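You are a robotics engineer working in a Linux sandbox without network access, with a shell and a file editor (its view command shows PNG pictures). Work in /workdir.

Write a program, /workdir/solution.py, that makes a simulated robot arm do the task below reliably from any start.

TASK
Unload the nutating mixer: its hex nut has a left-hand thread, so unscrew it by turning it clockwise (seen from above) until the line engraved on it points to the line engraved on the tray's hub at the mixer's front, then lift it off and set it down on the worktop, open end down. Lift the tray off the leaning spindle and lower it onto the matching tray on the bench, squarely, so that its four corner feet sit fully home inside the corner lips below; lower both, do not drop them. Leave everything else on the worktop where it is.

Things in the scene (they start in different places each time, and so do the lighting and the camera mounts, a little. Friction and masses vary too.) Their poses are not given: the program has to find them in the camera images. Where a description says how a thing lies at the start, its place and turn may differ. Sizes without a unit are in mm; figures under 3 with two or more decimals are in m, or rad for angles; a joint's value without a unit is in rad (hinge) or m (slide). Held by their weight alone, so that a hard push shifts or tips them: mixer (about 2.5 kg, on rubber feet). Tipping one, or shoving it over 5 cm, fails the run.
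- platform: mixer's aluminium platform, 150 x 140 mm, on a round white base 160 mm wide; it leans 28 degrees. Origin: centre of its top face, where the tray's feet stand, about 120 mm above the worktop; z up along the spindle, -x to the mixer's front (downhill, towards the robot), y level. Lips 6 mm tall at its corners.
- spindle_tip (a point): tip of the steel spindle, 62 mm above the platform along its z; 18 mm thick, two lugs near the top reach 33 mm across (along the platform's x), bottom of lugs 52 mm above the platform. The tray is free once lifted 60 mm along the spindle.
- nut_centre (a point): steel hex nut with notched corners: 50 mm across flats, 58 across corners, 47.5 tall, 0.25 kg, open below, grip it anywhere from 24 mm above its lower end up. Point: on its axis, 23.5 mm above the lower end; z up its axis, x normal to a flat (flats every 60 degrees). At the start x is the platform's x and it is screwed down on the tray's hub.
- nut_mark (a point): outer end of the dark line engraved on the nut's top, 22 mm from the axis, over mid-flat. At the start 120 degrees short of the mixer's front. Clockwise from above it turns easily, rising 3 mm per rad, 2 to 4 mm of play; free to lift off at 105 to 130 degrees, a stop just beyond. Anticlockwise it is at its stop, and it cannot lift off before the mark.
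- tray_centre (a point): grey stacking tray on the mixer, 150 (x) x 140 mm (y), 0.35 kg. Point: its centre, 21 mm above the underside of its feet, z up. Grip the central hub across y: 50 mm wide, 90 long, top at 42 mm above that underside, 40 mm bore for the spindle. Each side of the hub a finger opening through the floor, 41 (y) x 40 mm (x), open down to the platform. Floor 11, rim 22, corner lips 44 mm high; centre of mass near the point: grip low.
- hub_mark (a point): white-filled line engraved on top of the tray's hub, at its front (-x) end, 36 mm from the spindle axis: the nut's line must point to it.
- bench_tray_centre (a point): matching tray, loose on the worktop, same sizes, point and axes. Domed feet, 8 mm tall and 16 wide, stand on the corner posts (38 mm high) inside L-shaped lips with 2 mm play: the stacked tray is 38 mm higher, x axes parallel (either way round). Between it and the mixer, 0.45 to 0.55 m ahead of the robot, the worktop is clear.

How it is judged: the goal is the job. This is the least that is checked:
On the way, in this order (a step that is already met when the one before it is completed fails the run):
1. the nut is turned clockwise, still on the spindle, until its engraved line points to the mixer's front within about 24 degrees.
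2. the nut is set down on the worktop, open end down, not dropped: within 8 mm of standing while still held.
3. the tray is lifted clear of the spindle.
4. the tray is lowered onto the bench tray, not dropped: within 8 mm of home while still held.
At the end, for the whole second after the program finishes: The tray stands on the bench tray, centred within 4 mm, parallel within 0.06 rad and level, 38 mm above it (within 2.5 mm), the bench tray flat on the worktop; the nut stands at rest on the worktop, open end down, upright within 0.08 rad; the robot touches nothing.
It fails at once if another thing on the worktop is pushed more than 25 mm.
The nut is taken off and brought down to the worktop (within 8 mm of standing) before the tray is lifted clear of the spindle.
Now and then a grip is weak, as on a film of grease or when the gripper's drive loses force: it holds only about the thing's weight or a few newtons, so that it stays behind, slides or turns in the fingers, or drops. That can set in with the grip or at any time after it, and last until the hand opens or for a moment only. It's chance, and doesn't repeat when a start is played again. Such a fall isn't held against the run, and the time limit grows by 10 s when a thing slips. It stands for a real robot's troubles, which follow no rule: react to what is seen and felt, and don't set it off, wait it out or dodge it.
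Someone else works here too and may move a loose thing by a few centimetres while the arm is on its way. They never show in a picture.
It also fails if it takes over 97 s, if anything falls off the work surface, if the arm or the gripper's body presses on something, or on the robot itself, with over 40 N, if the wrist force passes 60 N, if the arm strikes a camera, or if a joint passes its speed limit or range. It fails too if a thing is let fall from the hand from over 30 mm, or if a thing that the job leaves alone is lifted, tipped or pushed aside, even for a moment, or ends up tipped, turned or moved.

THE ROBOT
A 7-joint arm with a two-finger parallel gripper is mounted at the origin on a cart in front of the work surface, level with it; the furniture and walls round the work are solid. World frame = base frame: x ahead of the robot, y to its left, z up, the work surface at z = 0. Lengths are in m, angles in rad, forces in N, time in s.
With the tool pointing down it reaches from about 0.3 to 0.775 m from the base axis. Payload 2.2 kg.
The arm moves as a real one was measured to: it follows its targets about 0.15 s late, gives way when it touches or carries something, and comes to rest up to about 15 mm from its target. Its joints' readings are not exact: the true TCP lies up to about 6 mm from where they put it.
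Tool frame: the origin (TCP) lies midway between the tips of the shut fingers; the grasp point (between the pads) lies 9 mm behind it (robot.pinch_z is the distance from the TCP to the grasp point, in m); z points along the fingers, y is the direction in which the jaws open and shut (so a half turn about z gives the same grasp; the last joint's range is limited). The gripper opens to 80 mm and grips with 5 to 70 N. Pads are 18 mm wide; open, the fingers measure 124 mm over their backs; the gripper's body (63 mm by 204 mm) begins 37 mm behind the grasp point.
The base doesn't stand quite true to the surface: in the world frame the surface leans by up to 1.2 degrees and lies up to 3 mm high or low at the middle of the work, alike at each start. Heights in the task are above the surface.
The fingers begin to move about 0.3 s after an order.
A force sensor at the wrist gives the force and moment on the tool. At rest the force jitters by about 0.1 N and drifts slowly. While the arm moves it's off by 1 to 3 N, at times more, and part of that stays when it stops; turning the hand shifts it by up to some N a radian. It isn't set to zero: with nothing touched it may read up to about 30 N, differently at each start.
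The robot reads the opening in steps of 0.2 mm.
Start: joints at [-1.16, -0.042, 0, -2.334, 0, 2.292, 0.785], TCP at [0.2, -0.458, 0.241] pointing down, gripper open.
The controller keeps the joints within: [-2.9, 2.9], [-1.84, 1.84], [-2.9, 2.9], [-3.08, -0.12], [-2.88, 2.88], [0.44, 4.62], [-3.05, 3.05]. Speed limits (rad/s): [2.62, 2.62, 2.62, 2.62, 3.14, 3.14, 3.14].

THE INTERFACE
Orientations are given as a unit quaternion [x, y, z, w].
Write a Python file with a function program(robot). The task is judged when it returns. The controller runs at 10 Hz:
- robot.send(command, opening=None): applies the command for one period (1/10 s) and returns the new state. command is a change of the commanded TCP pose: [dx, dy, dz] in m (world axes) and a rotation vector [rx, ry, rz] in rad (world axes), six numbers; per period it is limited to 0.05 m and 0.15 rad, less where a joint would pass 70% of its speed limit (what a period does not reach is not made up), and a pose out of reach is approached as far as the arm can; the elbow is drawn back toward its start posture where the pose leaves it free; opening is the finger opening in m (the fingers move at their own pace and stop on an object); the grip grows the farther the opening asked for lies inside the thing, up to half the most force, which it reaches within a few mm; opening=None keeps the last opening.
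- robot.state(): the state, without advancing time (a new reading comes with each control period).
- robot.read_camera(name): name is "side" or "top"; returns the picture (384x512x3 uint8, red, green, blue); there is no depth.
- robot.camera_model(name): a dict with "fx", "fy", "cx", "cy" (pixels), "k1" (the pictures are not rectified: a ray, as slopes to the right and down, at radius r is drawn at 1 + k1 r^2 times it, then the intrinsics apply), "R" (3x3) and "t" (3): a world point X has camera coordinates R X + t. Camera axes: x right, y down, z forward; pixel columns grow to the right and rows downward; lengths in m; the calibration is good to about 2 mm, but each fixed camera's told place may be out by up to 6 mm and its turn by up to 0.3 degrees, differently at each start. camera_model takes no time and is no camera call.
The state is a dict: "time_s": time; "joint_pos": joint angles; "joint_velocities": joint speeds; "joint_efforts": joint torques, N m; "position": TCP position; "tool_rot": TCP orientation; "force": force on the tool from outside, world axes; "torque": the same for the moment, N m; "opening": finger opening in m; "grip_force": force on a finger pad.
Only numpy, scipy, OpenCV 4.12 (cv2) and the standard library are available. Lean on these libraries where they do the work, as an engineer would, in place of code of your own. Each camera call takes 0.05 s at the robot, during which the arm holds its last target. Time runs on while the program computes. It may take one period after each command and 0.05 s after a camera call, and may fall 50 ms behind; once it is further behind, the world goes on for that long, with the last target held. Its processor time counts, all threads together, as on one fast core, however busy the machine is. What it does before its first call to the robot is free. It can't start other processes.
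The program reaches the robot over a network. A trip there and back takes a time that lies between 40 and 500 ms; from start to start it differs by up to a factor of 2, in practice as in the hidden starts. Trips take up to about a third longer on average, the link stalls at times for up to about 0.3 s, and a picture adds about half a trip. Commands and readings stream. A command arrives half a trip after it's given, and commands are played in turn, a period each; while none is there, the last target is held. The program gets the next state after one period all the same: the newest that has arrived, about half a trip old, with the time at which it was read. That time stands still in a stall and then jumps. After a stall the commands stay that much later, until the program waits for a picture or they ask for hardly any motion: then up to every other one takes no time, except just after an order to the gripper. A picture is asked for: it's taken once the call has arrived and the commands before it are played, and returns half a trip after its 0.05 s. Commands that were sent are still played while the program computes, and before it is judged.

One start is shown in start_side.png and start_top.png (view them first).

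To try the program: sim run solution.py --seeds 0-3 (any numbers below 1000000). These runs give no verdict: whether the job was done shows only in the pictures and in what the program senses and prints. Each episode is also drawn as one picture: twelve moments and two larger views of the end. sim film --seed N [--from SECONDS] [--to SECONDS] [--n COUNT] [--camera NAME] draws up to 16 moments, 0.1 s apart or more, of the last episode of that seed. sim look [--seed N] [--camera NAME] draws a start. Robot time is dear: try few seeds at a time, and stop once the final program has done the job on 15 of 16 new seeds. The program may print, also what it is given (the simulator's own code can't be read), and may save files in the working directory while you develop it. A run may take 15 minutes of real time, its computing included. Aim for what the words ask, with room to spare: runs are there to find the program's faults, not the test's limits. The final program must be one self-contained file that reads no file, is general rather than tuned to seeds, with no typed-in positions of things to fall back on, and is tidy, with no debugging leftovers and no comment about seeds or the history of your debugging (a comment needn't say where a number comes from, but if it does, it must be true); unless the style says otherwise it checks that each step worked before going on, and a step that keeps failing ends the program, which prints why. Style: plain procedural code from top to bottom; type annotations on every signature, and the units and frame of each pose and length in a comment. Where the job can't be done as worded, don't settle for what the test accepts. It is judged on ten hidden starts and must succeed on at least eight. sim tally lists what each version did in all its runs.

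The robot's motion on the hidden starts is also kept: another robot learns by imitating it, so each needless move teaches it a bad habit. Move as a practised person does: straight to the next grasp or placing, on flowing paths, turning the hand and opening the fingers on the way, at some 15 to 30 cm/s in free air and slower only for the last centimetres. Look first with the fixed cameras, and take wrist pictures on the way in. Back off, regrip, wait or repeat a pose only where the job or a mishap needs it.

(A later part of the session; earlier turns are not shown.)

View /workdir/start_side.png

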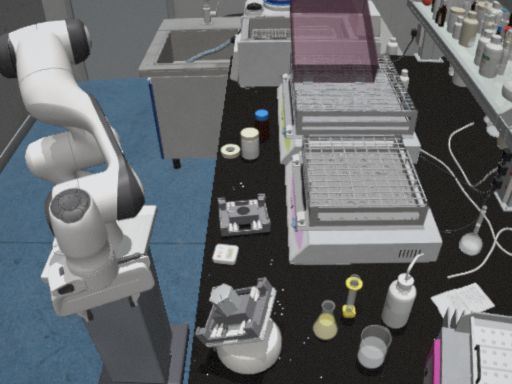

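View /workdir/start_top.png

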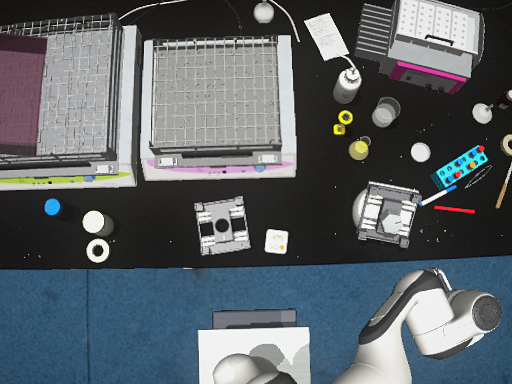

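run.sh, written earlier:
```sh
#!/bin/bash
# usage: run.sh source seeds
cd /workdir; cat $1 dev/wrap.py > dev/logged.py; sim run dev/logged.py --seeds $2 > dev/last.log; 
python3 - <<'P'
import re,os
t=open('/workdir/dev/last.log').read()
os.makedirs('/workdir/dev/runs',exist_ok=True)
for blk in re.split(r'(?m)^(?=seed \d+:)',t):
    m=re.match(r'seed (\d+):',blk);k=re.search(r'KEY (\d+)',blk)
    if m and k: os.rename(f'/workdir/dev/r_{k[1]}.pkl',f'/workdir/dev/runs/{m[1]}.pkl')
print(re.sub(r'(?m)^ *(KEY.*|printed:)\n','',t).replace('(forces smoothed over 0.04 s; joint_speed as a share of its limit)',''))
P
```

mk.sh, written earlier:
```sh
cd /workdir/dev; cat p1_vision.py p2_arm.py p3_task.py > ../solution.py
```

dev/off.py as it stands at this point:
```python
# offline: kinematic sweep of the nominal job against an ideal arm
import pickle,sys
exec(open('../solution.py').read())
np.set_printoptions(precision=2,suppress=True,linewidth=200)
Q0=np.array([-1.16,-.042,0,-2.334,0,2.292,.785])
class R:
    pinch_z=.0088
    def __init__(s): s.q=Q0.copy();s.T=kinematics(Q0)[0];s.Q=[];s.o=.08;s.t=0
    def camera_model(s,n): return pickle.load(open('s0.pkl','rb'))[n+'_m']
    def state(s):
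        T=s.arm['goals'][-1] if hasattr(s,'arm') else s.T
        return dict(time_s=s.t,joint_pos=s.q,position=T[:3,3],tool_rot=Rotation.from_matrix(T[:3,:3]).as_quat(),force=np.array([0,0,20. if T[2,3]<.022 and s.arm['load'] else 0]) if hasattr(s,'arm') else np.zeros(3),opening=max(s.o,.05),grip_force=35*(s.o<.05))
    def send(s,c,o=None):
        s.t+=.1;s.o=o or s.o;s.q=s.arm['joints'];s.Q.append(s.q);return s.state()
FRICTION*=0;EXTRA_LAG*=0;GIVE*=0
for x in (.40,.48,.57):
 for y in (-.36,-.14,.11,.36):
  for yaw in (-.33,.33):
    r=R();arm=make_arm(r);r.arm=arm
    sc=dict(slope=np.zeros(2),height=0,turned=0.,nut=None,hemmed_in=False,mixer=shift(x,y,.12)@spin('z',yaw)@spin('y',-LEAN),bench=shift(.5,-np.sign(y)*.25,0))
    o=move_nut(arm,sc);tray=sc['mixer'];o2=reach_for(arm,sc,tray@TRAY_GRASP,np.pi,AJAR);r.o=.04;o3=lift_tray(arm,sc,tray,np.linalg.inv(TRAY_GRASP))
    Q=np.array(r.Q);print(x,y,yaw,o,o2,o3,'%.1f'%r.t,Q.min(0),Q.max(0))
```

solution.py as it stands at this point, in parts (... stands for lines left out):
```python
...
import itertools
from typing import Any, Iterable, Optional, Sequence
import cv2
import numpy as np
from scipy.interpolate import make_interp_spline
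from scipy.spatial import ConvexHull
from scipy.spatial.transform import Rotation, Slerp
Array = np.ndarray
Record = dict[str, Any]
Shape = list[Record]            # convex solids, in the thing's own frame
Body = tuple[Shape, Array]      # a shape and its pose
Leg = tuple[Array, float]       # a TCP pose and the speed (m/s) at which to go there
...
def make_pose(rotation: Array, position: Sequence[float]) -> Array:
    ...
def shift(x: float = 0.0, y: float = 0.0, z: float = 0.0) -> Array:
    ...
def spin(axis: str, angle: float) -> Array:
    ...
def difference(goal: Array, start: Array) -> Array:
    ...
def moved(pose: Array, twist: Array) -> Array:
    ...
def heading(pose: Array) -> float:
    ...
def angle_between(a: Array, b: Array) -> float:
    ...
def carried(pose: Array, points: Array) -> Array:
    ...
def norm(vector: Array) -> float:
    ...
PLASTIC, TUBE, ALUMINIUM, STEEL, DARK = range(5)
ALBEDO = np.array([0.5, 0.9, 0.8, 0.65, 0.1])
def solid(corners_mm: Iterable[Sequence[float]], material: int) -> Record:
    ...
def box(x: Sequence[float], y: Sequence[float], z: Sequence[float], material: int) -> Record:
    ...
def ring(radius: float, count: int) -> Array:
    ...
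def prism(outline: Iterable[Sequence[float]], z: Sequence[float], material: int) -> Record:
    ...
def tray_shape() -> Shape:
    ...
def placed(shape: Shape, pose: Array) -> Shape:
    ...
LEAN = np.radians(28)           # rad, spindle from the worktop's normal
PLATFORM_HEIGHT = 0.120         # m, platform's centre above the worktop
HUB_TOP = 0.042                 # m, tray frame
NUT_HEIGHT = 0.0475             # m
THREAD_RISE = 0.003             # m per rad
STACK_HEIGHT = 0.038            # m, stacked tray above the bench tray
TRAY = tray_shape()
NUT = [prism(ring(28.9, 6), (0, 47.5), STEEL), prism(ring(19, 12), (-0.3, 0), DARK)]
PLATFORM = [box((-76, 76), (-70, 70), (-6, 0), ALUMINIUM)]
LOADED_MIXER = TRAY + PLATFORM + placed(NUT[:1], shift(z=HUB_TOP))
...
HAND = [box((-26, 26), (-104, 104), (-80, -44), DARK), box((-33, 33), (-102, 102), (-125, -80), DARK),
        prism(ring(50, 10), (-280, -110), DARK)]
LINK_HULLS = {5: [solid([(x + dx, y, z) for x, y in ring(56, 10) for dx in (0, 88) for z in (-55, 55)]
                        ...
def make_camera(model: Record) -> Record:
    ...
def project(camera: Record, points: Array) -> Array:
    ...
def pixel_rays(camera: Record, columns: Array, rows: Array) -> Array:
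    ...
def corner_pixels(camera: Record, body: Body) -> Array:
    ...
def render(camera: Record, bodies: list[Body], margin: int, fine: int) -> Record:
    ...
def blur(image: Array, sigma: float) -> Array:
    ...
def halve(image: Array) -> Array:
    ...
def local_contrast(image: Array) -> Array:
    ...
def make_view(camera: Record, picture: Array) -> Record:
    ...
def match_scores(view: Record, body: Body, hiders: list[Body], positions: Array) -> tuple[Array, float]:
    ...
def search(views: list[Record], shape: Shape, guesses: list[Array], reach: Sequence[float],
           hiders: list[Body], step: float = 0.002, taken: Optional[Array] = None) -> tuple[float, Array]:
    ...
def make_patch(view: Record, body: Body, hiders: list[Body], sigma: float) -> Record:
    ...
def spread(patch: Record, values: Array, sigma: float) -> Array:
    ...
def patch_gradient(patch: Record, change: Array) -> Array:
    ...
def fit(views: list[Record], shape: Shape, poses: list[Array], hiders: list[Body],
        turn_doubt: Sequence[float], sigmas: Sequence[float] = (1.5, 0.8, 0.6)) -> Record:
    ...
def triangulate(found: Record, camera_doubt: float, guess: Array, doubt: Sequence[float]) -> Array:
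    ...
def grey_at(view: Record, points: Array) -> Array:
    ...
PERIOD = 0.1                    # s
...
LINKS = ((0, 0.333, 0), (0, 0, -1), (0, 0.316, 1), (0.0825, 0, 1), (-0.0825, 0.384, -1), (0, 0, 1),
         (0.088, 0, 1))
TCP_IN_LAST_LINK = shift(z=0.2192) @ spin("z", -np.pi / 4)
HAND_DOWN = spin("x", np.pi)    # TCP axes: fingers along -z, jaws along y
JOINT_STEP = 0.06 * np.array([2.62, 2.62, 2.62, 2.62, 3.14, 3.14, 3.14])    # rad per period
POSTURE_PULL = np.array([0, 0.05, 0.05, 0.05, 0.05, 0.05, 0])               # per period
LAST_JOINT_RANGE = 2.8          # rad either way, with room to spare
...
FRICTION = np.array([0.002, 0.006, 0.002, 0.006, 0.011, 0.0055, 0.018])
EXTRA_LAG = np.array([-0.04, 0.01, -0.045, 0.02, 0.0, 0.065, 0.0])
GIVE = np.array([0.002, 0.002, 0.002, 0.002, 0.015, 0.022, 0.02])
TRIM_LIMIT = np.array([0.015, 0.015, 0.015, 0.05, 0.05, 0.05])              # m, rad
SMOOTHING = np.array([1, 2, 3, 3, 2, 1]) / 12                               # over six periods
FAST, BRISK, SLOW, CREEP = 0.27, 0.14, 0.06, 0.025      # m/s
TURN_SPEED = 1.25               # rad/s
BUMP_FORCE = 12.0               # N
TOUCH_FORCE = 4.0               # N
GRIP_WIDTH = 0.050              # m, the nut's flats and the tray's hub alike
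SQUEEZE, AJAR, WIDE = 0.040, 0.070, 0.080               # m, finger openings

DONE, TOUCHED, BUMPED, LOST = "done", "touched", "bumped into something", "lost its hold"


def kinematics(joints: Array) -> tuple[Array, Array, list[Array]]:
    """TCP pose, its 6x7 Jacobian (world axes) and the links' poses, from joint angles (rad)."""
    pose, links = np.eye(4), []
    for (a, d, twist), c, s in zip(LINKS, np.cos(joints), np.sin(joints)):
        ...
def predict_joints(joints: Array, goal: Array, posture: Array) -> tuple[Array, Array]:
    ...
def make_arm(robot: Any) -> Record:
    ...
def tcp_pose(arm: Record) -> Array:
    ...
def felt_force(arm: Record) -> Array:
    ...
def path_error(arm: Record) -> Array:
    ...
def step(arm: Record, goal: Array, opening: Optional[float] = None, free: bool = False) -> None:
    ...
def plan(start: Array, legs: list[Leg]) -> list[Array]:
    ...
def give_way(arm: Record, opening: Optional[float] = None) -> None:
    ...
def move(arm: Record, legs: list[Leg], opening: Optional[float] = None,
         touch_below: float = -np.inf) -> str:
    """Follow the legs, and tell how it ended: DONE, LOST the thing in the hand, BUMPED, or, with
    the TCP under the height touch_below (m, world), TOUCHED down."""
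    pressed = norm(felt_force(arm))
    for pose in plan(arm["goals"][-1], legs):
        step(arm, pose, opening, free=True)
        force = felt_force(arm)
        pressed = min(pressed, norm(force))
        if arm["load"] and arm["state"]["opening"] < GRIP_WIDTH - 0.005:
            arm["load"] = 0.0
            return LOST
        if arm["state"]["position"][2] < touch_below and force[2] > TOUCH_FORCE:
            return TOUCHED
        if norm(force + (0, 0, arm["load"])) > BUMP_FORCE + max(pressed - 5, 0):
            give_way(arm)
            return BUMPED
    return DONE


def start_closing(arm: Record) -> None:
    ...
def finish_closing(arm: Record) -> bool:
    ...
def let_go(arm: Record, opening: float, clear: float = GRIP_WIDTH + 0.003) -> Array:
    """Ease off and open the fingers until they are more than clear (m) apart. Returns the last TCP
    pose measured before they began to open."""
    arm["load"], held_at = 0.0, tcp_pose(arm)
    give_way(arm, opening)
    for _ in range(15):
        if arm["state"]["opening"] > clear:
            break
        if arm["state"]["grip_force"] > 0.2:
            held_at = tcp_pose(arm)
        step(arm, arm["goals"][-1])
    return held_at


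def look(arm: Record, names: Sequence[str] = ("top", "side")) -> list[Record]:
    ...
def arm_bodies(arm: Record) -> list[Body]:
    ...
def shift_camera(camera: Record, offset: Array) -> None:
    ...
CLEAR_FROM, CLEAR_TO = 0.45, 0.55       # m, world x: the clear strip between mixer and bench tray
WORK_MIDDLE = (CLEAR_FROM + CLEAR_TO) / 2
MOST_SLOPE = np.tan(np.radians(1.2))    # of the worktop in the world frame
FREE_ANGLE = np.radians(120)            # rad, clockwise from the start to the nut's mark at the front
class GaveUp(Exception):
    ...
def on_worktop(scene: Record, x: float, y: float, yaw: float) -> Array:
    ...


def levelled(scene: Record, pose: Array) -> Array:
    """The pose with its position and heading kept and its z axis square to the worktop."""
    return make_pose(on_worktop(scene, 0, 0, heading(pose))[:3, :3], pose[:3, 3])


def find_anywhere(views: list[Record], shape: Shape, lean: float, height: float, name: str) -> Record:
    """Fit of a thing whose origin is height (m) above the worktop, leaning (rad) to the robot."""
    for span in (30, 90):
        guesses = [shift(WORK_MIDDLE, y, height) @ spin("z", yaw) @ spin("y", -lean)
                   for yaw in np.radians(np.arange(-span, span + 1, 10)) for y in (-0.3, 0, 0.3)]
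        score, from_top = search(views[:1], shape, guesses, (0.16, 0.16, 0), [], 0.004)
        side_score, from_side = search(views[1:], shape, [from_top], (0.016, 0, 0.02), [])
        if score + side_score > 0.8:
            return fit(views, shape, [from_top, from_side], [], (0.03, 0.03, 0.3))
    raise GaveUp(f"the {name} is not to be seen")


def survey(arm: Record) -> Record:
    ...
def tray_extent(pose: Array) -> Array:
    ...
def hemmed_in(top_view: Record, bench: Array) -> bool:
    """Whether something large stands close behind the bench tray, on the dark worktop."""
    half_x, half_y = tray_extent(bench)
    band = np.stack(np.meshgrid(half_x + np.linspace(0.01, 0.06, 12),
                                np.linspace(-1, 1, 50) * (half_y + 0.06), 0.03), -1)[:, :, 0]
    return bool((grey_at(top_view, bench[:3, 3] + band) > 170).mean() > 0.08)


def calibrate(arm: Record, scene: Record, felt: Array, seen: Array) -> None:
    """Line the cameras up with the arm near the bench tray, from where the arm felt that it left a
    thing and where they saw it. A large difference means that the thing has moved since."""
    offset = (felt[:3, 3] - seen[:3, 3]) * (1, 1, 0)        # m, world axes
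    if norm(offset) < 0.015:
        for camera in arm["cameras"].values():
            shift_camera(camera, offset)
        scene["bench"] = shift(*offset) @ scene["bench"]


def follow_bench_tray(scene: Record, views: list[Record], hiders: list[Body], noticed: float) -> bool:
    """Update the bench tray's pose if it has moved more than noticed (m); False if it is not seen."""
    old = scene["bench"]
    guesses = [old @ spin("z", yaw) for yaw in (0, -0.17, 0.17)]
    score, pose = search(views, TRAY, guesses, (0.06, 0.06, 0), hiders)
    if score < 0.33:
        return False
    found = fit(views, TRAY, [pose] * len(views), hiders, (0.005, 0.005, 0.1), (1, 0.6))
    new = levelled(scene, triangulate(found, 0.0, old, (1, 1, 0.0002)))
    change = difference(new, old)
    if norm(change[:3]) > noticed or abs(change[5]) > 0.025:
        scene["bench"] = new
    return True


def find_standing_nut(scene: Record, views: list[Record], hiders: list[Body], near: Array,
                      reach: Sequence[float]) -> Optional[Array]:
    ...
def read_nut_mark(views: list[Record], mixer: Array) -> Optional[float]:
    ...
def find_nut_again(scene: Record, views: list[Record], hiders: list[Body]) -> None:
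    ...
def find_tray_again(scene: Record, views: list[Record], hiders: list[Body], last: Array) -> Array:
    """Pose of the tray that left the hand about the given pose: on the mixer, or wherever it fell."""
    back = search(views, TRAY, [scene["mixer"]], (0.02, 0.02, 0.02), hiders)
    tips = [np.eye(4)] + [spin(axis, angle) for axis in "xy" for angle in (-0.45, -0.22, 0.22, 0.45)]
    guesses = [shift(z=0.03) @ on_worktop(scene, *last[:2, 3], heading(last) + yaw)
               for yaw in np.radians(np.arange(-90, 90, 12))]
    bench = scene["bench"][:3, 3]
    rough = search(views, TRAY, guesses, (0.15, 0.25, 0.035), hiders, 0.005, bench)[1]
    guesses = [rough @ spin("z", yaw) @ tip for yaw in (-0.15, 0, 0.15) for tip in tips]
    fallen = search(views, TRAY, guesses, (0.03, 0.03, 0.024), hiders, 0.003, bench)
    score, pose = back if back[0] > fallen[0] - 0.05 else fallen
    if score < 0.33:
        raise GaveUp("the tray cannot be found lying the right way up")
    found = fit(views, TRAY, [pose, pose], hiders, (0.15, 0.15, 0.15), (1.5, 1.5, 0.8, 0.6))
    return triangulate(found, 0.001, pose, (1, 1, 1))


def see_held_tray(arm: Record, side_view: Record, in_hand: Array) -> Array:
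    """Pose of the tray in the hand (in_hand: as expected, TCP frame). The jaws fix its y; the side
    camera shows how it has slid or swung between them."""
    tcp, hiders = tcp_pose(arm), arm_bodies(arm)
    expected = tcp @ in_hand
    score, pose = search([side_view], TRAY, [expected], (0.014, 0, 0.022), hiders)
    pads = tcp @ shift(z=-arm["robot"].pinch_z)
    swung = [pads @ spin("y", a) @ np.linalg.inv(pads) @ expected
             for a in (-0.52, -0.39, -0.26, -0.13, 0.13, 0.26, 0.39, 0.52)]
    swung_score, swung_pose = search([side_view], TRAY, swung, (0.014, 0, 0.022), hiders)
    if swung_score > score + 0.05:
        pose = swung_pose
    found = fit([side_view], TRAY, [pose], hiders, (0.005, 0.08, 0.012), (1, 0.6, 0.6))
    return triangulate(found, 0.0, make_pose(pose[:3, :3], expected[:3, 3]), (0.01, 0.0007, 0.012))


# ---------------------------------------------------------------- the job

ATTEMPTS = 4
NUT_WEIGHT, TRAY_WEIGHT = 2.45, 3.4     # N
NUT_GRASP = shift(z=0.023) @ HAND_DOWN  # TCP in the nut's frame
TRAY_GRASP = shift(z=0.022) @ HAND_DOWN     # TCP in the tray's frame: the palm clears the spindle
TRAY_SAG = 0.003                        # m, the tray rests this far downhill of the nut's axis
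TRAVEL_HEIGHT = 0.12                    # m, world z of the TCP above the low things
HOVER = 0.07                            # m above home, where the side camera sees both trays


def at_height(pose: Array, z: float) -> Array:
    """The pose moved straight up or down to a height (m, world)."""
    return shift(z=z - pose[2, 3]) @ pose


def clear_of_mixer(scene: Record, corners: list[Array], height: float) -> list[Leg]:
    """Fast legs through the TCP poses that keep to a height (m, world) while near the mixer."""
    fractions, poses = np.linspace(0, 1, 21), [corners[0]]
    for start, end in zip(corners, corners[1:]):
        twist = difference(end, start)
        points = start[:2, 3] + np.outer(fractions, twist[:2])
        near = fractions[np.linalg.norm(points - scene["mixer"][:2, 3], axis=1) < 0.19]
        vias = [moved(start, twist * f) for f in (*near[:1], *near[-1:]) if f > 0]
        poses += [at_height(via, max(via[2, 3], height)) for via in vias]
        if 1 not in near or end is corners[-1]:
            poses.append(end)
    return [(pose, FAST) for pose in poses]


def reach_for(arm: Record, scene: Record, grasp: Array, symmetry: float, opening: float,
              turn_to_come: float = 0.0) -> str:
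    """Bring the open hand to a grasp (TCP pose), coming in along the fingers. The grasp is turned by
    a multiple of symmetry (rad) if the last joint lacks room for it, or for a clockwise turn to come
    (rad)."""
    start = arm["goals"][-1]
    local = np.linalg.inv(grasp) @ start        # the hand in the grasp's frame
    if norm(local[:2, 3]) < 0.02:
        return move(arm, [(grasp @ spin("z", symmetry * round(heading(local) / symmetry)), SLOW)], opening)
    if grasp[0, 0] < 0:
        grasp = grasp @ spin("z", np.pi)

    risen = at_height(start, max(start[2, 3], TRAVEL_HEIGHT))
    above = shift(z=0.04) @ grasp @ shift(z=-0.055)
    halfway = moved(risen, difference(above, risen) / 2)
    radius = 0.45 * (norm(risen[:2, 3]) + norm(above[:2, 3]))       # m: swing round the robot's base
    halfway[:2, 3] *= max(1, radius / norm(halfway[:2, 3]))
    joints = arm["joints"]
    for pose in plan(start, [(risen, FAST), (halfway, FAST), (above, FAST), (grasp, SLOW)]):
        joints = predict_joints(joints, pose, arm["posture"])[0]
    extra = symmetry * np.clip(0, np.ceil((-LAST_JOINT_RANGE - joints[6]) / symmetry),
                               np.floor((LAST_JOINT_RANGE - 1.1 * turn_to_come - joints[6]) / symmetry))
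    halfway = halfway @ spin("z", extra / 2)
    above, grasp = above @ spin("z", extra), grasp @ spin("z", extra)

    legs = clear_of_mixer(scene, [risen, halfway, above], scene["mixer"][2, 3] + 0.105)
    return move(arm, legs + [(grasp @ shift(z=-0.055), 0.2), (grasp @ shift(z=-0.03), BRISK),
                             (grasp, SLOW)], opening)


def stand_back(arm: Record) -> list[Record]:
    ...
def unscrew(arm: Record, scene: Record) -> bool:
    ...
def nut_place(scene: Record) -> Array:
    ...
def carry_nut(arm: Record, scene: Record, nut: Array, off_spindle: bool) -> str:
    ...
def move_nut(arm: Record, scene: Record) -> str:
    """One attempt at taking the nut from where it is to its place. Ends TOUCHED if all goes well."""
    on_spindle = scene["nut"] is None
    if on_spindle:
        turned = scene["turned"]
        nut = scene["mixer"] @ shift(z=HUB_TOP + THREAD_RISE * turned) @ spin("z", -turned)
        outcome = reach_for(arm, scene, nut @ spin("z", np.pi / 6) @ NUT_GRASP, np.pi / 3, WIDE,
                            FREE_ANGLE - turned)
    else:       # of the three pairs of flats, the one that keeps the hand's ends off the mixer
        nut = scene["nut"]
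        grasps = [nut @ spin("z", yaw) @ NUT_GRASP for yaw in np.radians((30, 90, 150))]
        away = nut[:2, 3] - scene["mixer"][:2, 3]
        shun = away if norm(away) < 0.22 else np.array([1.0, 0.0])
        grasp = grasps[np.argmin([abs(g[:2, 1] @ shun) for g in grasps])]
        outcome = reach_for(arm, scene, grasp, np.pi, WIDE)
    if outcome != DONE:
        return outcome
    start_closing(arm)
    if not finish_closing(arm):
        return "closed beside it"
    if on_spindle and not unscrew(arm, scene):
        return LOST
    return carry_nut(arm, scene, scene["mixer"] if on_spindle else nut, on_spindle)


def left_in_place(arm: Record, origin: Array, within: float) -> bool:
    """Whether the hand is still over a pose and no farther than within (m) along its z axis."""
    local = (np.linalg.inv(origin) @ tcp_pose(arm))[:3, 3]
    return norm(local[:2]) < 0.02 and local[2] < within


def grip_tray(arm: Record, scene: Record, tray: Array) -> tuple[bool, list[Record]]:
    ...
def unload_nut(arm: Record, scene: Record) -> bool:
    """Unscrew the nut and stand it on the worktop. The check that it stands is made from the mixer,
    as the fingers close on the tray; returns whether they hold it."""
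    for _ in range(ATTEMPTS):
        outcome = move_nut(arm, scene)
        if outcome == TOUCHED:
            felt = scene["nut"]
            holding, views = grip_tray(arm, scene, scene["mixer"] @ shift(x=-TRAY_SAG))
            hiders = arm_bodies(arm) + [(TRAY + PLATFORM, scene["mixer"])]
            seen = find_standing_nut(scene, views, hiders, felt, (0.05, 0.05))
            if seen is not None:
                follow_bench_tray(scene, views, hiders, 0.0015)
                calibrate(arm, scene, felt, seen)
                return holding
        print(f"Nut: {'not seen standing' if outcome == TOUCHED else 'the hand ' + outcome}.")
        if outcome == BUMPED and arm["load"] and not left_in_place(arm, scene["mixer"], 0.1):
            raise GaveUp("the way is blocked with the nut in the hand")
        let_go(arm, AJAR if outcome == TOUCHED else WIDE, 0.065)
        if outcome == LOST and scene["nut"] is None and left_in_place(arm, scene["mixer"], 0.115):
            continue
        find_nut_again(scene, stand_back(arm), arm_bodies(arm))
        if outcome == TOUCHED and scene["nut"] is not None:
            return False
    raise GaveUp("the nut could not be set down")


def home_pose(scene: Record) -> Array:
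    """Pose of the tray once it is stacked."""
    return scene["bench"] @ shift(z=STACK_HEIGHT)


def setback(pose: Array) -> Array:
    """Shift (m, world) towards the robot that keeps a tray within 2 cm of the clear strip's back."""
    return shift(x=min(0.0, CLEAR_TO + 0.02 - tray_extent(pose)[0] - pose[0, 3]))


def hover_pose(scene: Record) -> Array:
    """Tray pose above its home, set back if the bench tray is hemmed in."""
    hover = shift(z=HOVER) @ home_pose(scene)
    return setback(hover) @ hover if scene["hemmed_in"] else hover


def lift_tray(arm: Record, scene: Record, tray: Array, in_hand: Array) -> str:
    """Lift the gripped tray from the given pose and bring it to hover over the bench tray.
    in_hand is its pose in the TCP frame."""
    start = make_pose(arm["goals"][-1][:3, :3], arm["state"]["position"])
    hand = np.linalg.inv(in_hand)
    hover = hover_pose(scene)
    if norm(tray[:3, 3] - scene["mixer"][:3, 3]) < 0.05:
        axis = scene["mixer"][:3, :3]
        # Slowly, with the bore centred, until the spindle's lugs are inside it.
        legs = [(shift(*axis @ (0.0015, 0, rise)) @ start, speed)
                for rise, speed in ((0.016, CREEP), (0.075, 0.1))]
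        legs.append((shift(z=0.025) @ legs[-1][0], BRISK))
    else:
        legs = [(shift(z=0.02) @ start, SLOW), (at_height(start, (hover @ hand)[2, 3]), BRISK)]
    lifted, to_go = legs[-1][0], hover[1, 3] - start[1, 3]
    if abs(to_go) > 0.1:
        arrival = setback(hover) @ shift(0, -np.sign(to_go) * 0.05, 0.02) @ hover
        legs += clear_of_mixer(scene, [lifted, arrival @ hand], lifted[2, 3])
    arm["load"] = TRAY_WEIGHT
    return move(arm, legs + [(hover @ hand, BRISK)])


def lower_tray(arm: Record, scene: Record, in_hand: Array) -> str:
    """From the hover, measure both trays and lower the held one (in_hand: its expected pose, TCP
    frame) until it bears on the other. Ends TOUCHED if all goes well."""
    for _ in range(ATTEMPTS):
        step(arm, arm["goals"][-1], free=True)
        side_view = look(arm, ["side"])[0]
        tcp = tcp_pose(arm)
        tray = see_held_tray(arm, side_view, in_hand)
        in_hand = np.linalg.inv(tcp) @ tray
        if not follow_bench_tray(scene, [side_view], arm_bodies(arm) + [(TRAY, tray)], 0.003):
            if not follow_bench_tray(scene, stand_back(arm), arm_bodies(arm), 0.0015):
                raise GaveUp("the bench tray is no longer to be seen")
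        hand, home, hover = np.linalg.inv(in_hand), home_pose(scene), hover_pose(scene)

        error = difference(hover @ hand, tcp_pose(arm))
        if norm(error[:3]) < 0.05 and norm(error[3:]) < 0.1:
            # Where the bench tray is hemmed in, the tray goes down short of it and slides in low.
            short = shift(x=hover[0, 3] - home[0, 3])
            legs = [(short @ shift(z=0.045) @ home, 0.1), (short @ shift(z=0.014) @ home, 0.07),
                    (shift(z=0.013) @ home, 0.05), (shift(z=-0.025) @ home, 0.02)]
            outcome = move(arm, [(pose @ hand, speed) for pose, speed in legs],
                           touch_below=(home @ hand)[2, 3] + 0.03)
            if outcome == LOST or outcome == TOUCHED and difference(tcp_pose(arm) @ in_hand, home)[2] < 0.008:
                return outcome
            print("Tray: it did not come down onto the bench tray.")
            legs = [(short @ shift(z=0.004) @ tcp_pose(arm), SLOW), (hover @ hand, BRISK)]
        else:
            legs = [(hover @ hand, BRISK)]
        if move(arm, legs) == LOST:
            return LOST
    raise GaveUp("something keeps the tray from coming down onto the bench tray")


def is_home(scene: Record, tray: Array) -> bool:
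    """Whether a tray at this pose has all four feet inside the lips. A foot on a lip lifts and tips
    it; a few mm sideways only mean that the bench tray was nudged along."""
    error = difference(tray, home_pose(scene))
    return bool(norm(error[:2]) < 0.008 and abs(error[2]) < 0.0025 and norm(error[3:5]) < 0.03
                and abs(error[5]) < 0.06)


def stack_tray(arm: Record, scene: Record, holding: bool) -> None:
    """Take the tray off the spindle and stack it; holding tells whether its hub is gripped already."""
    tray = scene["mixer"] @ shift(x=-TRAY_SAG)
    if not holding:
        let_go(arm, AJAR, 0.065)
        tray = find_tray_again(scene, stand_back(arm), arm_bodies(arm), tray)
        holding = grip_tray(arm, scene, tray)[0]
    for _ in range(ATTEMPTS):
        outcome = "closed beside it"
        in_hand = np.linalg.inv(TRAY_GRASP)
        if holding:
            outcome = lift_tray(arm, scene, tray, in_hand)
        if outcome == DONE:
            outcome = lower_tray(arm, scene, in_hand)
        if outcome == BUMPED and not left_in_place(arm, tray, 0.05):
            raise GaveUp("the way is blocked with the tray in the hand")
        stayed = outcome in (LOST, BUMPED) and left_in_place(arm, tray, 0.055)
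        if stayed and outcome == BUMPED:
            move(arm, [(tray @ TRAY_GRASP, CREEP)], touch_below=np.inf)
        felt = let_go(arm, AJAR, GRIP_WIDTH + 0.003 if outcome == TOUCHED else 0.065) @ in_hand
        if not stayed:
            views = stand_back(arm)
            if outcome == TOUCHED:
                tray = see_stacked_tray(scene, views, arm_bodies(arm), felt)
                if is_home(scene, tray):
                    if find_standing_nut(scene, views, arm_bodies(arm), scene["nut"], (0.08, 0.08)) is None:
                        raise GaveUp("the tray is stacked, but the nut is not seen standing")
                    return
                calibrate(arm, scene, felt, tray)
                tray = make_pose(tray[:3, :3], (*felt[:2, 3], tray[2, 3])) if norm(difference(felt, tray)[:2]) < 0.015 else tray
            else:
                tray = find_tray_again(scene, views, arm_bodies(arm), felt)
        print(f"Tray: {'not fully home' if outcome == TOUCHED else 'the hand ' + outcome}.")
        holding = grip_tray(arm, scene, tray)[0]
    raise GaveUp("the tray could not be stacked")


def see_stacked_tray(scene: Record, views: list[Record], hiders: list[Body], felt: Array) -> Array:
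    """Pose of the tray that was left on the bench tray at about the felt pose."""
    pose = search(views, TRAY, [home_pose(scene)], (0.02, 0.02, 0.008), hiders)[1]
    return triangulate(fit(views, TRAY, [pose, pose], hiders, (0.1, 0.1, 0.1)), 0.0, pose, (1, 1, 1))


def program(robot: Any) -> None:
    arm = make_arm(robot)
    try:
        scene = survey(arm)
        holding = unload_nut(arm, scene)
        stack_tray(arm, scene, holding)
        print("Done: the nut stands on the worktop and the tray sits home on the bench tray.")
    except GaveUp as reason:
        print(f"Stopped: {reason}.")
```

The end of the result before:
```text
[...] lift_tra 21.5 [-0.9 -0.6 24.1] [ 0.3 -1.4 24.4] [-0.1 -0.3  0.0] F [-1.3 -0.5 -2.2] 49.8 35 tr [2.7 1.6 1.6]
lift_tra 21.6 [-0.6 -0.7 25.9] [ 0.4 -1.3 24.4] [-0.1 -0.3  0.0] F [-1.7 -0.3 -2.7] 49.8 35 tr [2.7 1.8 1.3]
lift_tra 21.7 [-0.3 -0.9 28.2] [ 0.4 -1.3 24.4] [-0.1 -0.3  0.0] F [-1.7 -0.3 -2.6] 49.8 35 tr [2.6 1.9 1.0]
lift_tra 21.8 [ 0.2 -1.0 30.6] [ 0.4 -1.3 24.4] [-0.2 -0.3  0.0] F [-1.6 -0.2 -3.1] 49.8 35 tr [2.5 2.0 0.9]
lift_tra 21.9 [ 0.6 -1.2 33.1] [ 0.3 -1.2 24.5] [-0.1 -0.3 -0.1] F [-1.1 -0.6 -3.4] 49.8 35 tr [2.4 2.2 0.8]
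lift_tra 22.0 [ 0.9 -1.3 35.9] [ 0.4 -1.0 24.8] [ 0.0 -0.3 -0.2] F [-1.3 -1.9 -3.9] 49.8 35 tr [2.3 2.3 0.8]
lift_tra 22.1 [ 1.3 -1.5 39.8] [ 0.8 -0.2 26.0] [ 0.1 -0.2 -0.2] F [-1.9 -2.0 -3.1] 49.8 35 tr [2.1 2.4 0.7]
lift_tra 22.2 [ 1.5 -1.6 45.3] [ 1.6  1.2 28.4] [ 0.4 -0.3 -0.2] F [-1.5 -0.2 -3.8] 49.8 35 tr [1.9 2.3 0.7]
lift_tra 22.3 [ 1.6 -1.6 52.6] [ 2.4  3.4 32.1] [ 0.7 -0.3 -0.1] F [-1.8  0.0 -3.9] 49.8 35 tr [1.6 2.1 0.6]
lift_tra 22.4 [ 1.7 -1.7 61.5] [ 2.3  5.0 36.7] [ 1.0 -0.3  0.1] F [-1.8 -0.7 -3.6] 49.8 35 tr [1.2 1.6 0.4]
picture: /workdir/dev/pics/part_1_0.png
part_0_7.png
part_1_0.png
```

```bash
cd /workdir/dev; cat > last.py <<'E'
import pickle,sys,cv2,numpy as np
d=pickle.load(open(f'runs/{sys.argv[1]}.pkl','rb'));i=int(sys.argv[2]) if len(sys.argv)>2 else len(d['pics'])-2
a,b=d['pics'][i][2],d['pics'][i+1][2]
cv2.imwrite('z.png',cv2.resize(np.hstack([a[60:344,60:460,::-1],b[100:,130:350,::-1]]),None,fx=3,fy=3,interpolation=cv2.INTER_CUBIC))
E
python3 last.py 0
```

View /workdir/dev/z.png

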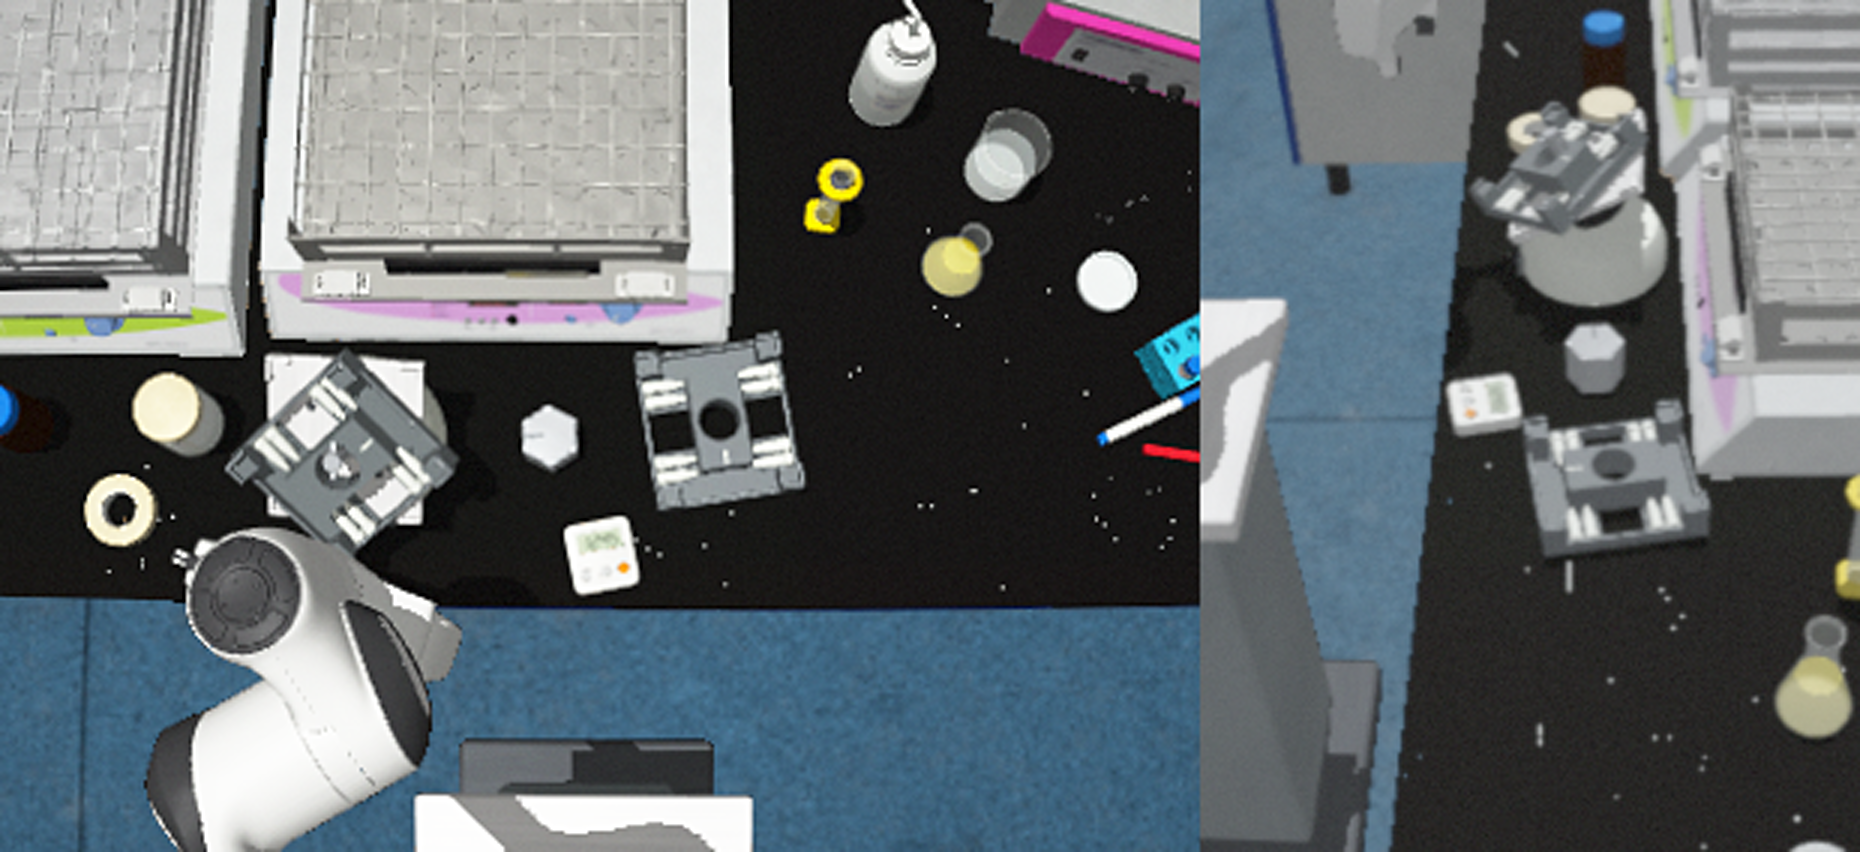

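```bash
cd /workdir/dev; python3 - <<'E'
s=open('p3_task.py').read()
def rep(a,b):
    global s
    assert s.count(a)==1,(a,s.count(a));s=s.replace(a,b)
a=s.index('def clear_of_mixer(');b=s.index('def reach_for(')
s=s[:a]+'''def clear_of_mixer(scene: Record, corners: list[Array], height: float) -> list[Leg]:
    """Fast legs through the TCP poses that keep to a height (m, world) while near the mixer."""
    fractions, poses = np.linspace(0, 1, 21), [corners[0]]
    for start, end in zip(corners, corners[1:]):
        twist = difference(end, start)
        points = start[:2, 3] + np.outer(fractions, twist[:2])
        near = fractions[np.linalg.norm(points - scene["mixer"][:2, 3], axis=1) < 0.2]
        vias = [moved(start, twist * fraction) for fraction in (*near[:1], *near[-1:])]
        poses += [at_height(via, max(via[2, 3], height)) for via in vias]
        if 1 not in near or end is corners[-1]:
            poses.append(end)
    return [(pose, FAST) for pose in poses]


'''+s[b:]
a=s.index('def calibrate(');b=s.index('def follow_bench_tray(')
s=s[:a]+'''def calibrate(arm: Record, scene: Record, felt: Array, seen: Array) -> Array:
    """Line the cameras up with the arm near the bench tray, from the poses at which the arm felt
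    that it left a thing and at which they saw it; returns the seen pose, corrected."""
    offset = (felt[:3, 3] - seen[:3, 3]) * (1, 1, 0)        # m, world axes
    if norm(offset) > 0.015:        # too much for a calibration error: the thing has moved since
        return seen
    for camera in arm["cameras"].values():
        shift_camera(camera, offset)
    scene["bench"] = shift(*offset) @ scene["bench"]
    return shift(*offset) @ seen


'''+s[b:]
rep('''    back = search(views, TRAY, [scene["mixer"]], (0.02, 0.02, 0.02), hiders)
''','''    guesses = [scene["mixer"] @ spin("z", yaw) for yaw in np.radians(np.arange(-84, 90, 12))]
    back = search(views, TRAY, guesses, (0.03, 0.03, 0.03), hiders, 0.003)
''')
rep("                calibrate(arm, scene, felt, seen)\n",'                scene["nut"] = calibrate(arm, scene, felt, seen)\n')
a=s.index('def see_stacked_tray(');b=s.index('def program(')
f=s[a:b];s=s[:a]+s[b:]
rep('def see_held_tray(',f.replace(', felt: Array','').replace("Pose of the tray that was left on the bench tray at about the felt pose.","Pose of the tray that was just left on the bench tray.")+'def see_held_tray(')
a=s.index('def home_pose(');b=s.index('def setback(');f=s[a:b];s=s[:a]+s[b:]
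rep('def find_anywhere(',f+'def find_anywhere(')
a=s.index('def stack_tray(');b=s.index('def program(')
s=s[:a]+'''def stack_tray(arm: Record, scene: Record, holding: bool) -> None:
    """Take the tray off the spindle and stack it; holding tells whether its hub is gripped already."""
    tray = scene["mixer"] @ shift(x=-TRAY_SAG)
    for attempt in range(ATTEMPTS + 1):
        if attempt:
            holding = grip_tray(arm, scene, tray)[0]
        outcome = lift_tray(arm, scene, tray) if holding else MISSED
        if outcome == DONE:
            outcome = lower_tray(arm, scene)
        if outcome == TOUCHED:
            felt = let_go(arm, AJAR) @ TRAY_IN_HAND
            views, hiders = stand_back(arm), arm_bodies(arm)
            tray = see_stacked_tray(scene, views, hiders)
            if find_standing_nut(scene, views, hiders, scene["nut"], (0.08, 0.08)) is None:
                raise GaveUp("the nut is no longer seen standing")
            if is_home(scene, tray):
                return
            print("Tray: it is not fully home.")
            tray = calibrate(arm, scene, felt, tray)
            continue

        print(f"Tray: the hand {outcome}.")
        stayed = outcome != MISSED and still_over(arm, tray, 0.065)
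        if outcome == BUMPED:
            if not stayed:
                raise GaveUp("the way is blocked with the tray in the hand")
            move(arm, [(tray @ TRAY_GRASP, CREEP)], touch_below=np.inf)
        last = tcp_pose(arm) @ TRAY_IN_HAND
        let_go(arm, AJAR, 0.06)
        if not stayed:
            tray = find_tray_again(scene, stand_back(arm), arm_bodies(arm), last)
    raise GaveUp("the tray could not be stacked")


'''+s[b:]
s=s.replace('left_in_place','still_over')
rep('return "closed beside it"','return MISSED')
rep('''def lift_tray(arm: Record, scene: Record, tray: Array, in_hand: Array) -> str:
    """Lift the gripped tray from the given pose and bring it to hover over the bench tray.
    in_hand is its pose in the TCP frame."""''','''def lift_tray(arm: Record, scene: Record, tray: Array) -> str:
    """Lift the gripped tray from the given pose and bring it to hover over the bench tray."""''')
rep('''    hand = np.linalg.inv(in_hand)
    hover = hover_pose(scene)
''','''    hover = hover_pose(scene)
''')
rep("(at_height(start, (hover @ hand)[2, 3]), BRISK)]","(at_height(start, (hover @ TRAY_GRASP)[2, 3]), BRISK)]")
rep("[lifted, arrival @ hand]","[lifted, arrival @ TRAY_GRASP]")
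rep("legs + [(hover @ hand, BRISK)])","legs + [(hover @ TRAY_GRASP, BRISK)])")
rep('''def lower_tray(arm: Record, scene: Record, in_hand: Array) -> str:
    """From the hover, measure both trays and lower the held one (in_hand: its expected pose, TCP
    frame) until it bears on the other. Ends TOUCHED if all goes well."""
''','''def lower_tray(arm: Record, scene: Record) -> str:
    """From the hover, measure both trays and lower the held one until it bears on the other.
    Ends TOUCHED, or LOST."""
    in_hand = TRAY_IN_HAND
''')
rep("TRAY_SAG = ","TRAY_IN_HAND = np.linalg.inv(TRAY_GRASP)    # the tray in the TCP frame\nTRAY_SAG = ")
open('p3_task.py','w').write(s)
s=open('p2_arm.py').read()
rep('''DONE, TOUCHED, BUMPED, LOST = "done", "touched", "bumped into something", "lost its hold"''','''# How a move or a grip can end, worded to follow "the hand".
DONE, TOUCHED = "arrived", "touched down"
BUMPED, MISSED, LOST = "bumped into something", "missed its grip", "lost its hold"''')
rep('''    give_way(arm, opening)
    for _ in range(15):''','''    if arm["state"]["grip_force"] > 0.2:
        give_way(arm, opening)
    for _ in range(15):''')
rep('''            held_at = tcp_pose(arm)
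        step(arm, arm["goals"][-1])''','''            held_at = tcp_pose(arm)
        step(arm, arm["goals"][-1], opening)''')
rep('''        if arm["load"] and arm["state"]["opening"] < GRIP_WIDTH - 0.005:''','''        if arm["load"] and arm["state"]["opening"] < SQUEEZE + 0.004:''')
open('p2_arm.py','w').write(s)
E
sed -i 's/,np.linalg.inv(TRAY_GRASP))$/)/' off.py; sh mk.sh; ./run.sh solution.py 0,13,14,15,16,17,18,19 | grep -v drawn
```

```text
seed 0: ran (27.01 s, 1.25 s of it while the program computed)
  peaks : {'wrist_N': 8.62, 'joint_speed': 0.57}
    0.0 survey M [492.3 219.2 124.3] B [ 505.6 -125.1   -1.2] 9 slope [-7.1 16.4] hem True
    11.7 move touched down z over end 32.8 [-0.  -0.2] [-2.9  1.2  5.6]
    16.0 calibrate [0.4 0.2 3. ]
    19.9 see_held_tray [ -2.   -0.3   0.1   4.9 -16.2   0.3]
    22.9 move touched down z over end 29.0 [ 1.4 -0.3] [-2.  -0.2  4.7]
    25.2 is_home True [ 1.4  1.9 -0.6  8.1 -3.1 -1.4]
    Done: the nut stands on the worktop and the tray sits home on the bench tray.
seed 13: ran (27.65 s, 1.57 s of it while the program computed)
  peaks : {'wrist_N': 17.76, 'joint_speed': 0.57}; upsets: ['bench_tray was moved 32 mm at 10.0 s']
    0.0 survey M [ 501.9 -199.8  116.9] B [451.1 333.    7.7] -20 slope [-6.4 19.9] hem True
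    11.4 move touched down z over end 31.7 [0.5 0.8] [-2.5  0.5  8.4]
    16.3 calibrate [-1.1 -1.3  1.7]
    20.5 see_held_tray [-7.1  2.4  3.9 44.  29.2  9.6]
    23.2 move touched down z over end 27.6 [3.2 0.8] [-3.1 -2.2  5.7]
    25.6 is_home True [ 3.4  2.3 -0.7 13.4 -3.4 -0.3]
    Done: the nut stands on the worktop and the tray sits home on the bench tray.
seed 14: ran (30.04 s, 1.74 s of it while the program computed)
  peaks : {'wrist_N': 11.41, 'joint_speed': 0.46}
    0.0 survey M [ 595.7 -198.6  113.7] B [419.7 285.2   4.4] 9 slope [-7.  19.7] hem False
    11.0 move touched down z over end 30.9 [0.5 1.3] [-1.4  0.2  4.5]
    15.4 calibrate [-0.9 -4.8  0.9]
    19.8 see_held_tray [ -1.6   1.2 -31.   -0.4 -38.    3.4]
    Tray: it did not come down onto the bench tray.
    24.5 see_held_tray [  42.6    6.7  -12.2   77.5 -516.9  -14.6]
    25.9 see_held_tray [  38.3    5.9   -5.4   57.6 -406.8   -5.2]
    27.4 see_held_tray [-38.1  -5.9 -13.  -76.7 479.9  11.9]
    Stopped: something keeps the tray from coming down onto the bench tray.
seed 15: ran (32.33 s, 1.83 s of it while the program computed)
  peaks : {'wrist_N': 20.4, 'joint_speed': 0.41}
    0.0 survey M [527.1 291.8 124.3] B [ 578.2 -320.8   -6.3] -6 slope [-9.6 17.3] hem True
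    13.1 move touched down z over end 33.8 [0.1 1.1] [-1.7  0.9  5.9]
    18.3 calibrate [ 2.7 -4.1  3.2]
    23.2 see_held_tray [ 0.8 -0.1 -1.9  5.6 -4.   9.1]
    27.7 move touched down z over end 28.6 [ 0.7 -1.5] [-1.3  1.7  4. ]
    30.3 is_home True [ 1.8  1.7 -0.6 18.9 -1.3  3.6]
    Done: the nut stands on the worktop and the tray sits home on the bench tray.
seed 16: ran (59.66 s, 7.22 s of it while the program computed)
  peaks : {'wrist_N': 30.94, 'joint_speed': 0.41}; upsets: ['bench_tray was moved 20 mm at 9.2 s']
    0.0 survey M [ 522.  -249.3  115.5] B [565.  311.6   5.4] 14 slope [-3.8 18.3] hem True
    10.4 move touched down z over end 30.9 [0.5 0.6] [-1.6 -0.1  4.2]
    14.9 calibrate [0.6 3.4 1.3]
    19.4 see_held_tray [-4.4 -1.  -2.7  0.3 42.5 -0.2]
    20.8 move touched down z over end 54.6 [-105.2    0.5] [-0.5 -0.1  4. ]
    Tray: it did not come down onto the bench tray.
    24.2 see_held_tray [-10.5  -2.7   3.5 -63.  325.4   2.8]
    25.4 see_held_tray [-1.6 -0.4  1.8  0.4 12.2  1. ]
    29.7 move touched down z over end 30.8 [-6.   0.8] [-10.8  -0.2   5. ]
    32.2 is_home False [ -5.5  -0.3   2.3 -13.5  41.9 -33.8]
    Tray: it is not fully home.
    32.2 calibrate [15.5  4.6  5.3]
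    34.9 move bumped into something z over end 37.1 [ 7.7 -2.2] [-1.6  0.9 19.8]
    Tray: the hand missed its grip.
    37.4 find_tray_again [579.5 315.1  45.7] [11.9  2.6  0.9]
    41.4 move bumped into something z over end 38.1 [ 4.1 -1. ] [-3.8  1.1 22.9]
    Tray: the hand missed its grip.
    43.8 find_tray_again [579.3 314.8  45.8] [11.5  2.7  0.7]
    47.7 move bumped into something z over end 37.6 [1.2 0. ] [-7.9  0.1 24.1]
    Tray: the hand missed its grip.
    50.0 find_tray_again [579.3 314.5  45.9] [11.4  2.8  0.4]
    54.0 move bumped into something z over end 37.2 [1.6 0.1] [-5.8  0.8 22.7]
    Tray: the hand missed its grip.
    56.3 find_tray_again [579.5 314.4  45.8] [11.4  2.7  0.1]
    Stopped: the tray could not be stacked.
seed 17: ran (27.87 s, 1.13 s of it while the program computed)
  peaks : {'wrist_N': 18.46, 'joint_speed': 0.54}
    0.0 survey M [476.5 236.2 123. ] B [ 414.8 -245.3   -5.3] 4 slope [-3.6 18.6] hem False
    12.5 move touched down z over end 30.8 [ 0.8 -0.4] [-1.2 -0.5  6.3]
    17.0 calibrate [ 6.9 -1.9  0.9]
    21.3 see_held_tray [ 3.3  0.2 -4.2  3.4  5.7  7.5]
    23.8 move touched down z over end 28.2 [ 2.4 -0.3] [-2.   1.2  5.4]
    26.0 is_home True [ 2.3  2.1 -0.1 17.9  2.2 10. ]
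    Done: the nut stands on the worktop and the tray sits home on the bench tray.
seed 18: ran (29.71 s, 0.7 s of it while the program computed)
  peaks : {'wrist_N': 14.86, 'joint_speed': 0.69}; upsets: ['bench_tray was moved 35 mm at 9.9 s']
    0.0 survey M [ 477.  -158.1  117.5] B [476.4 348.7   8.4] 3 slope [ 1.7 20.9] hem True
    11.0 move touched down z over end 31.4 [-0.8  1.5] [-1.5 -0.3  4.8]
    17.0 calibrate [ 1.  -6.   1.3]
    22.5 see_held_tray [-1.3  0.  -2.2  0.5  8.4  3. ]
    25.5 move touched down z over end 22.5 [0.5 0. ] [-1.5 -0.9  5.4]
    27.9 is_home True [ 0.8  0.   0.   5.   7.4 19.9]
    Done: the nut stands on the worktop and the tray sits home on the bench tray.
seed 19: ran (28.62 s, 0.77 s of it while the program computed)
  peaks : {'wrist_N': 15.1, 'joint_speed': 0.7}
    0.0 survey M [ 471.2 -188.9  115.2] B [532.6 372.    6.8] 1 slope [-3.1 20.7] hem True
    10.6 move touched down z over end 30.1 [0.4 1.5] [-2.8 -1.1  7.6]
    15.8 calibrate [-1.7 -4.4  0.5]
    20.8 see_held_tray [-12.1   0.3 -16.3   0.6  34.6  -3.2]
    24.3 move touched down z over end 20.1 [-0.7 -0.3] [-1.3 -0.9  5.7]
    26.8 is_home True [-0.3  1.5 -0.6 -4.7  9.4  5.8]
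    Done: the nut stands on the worktop and the tray sits home on the bench tray.
8 run
```

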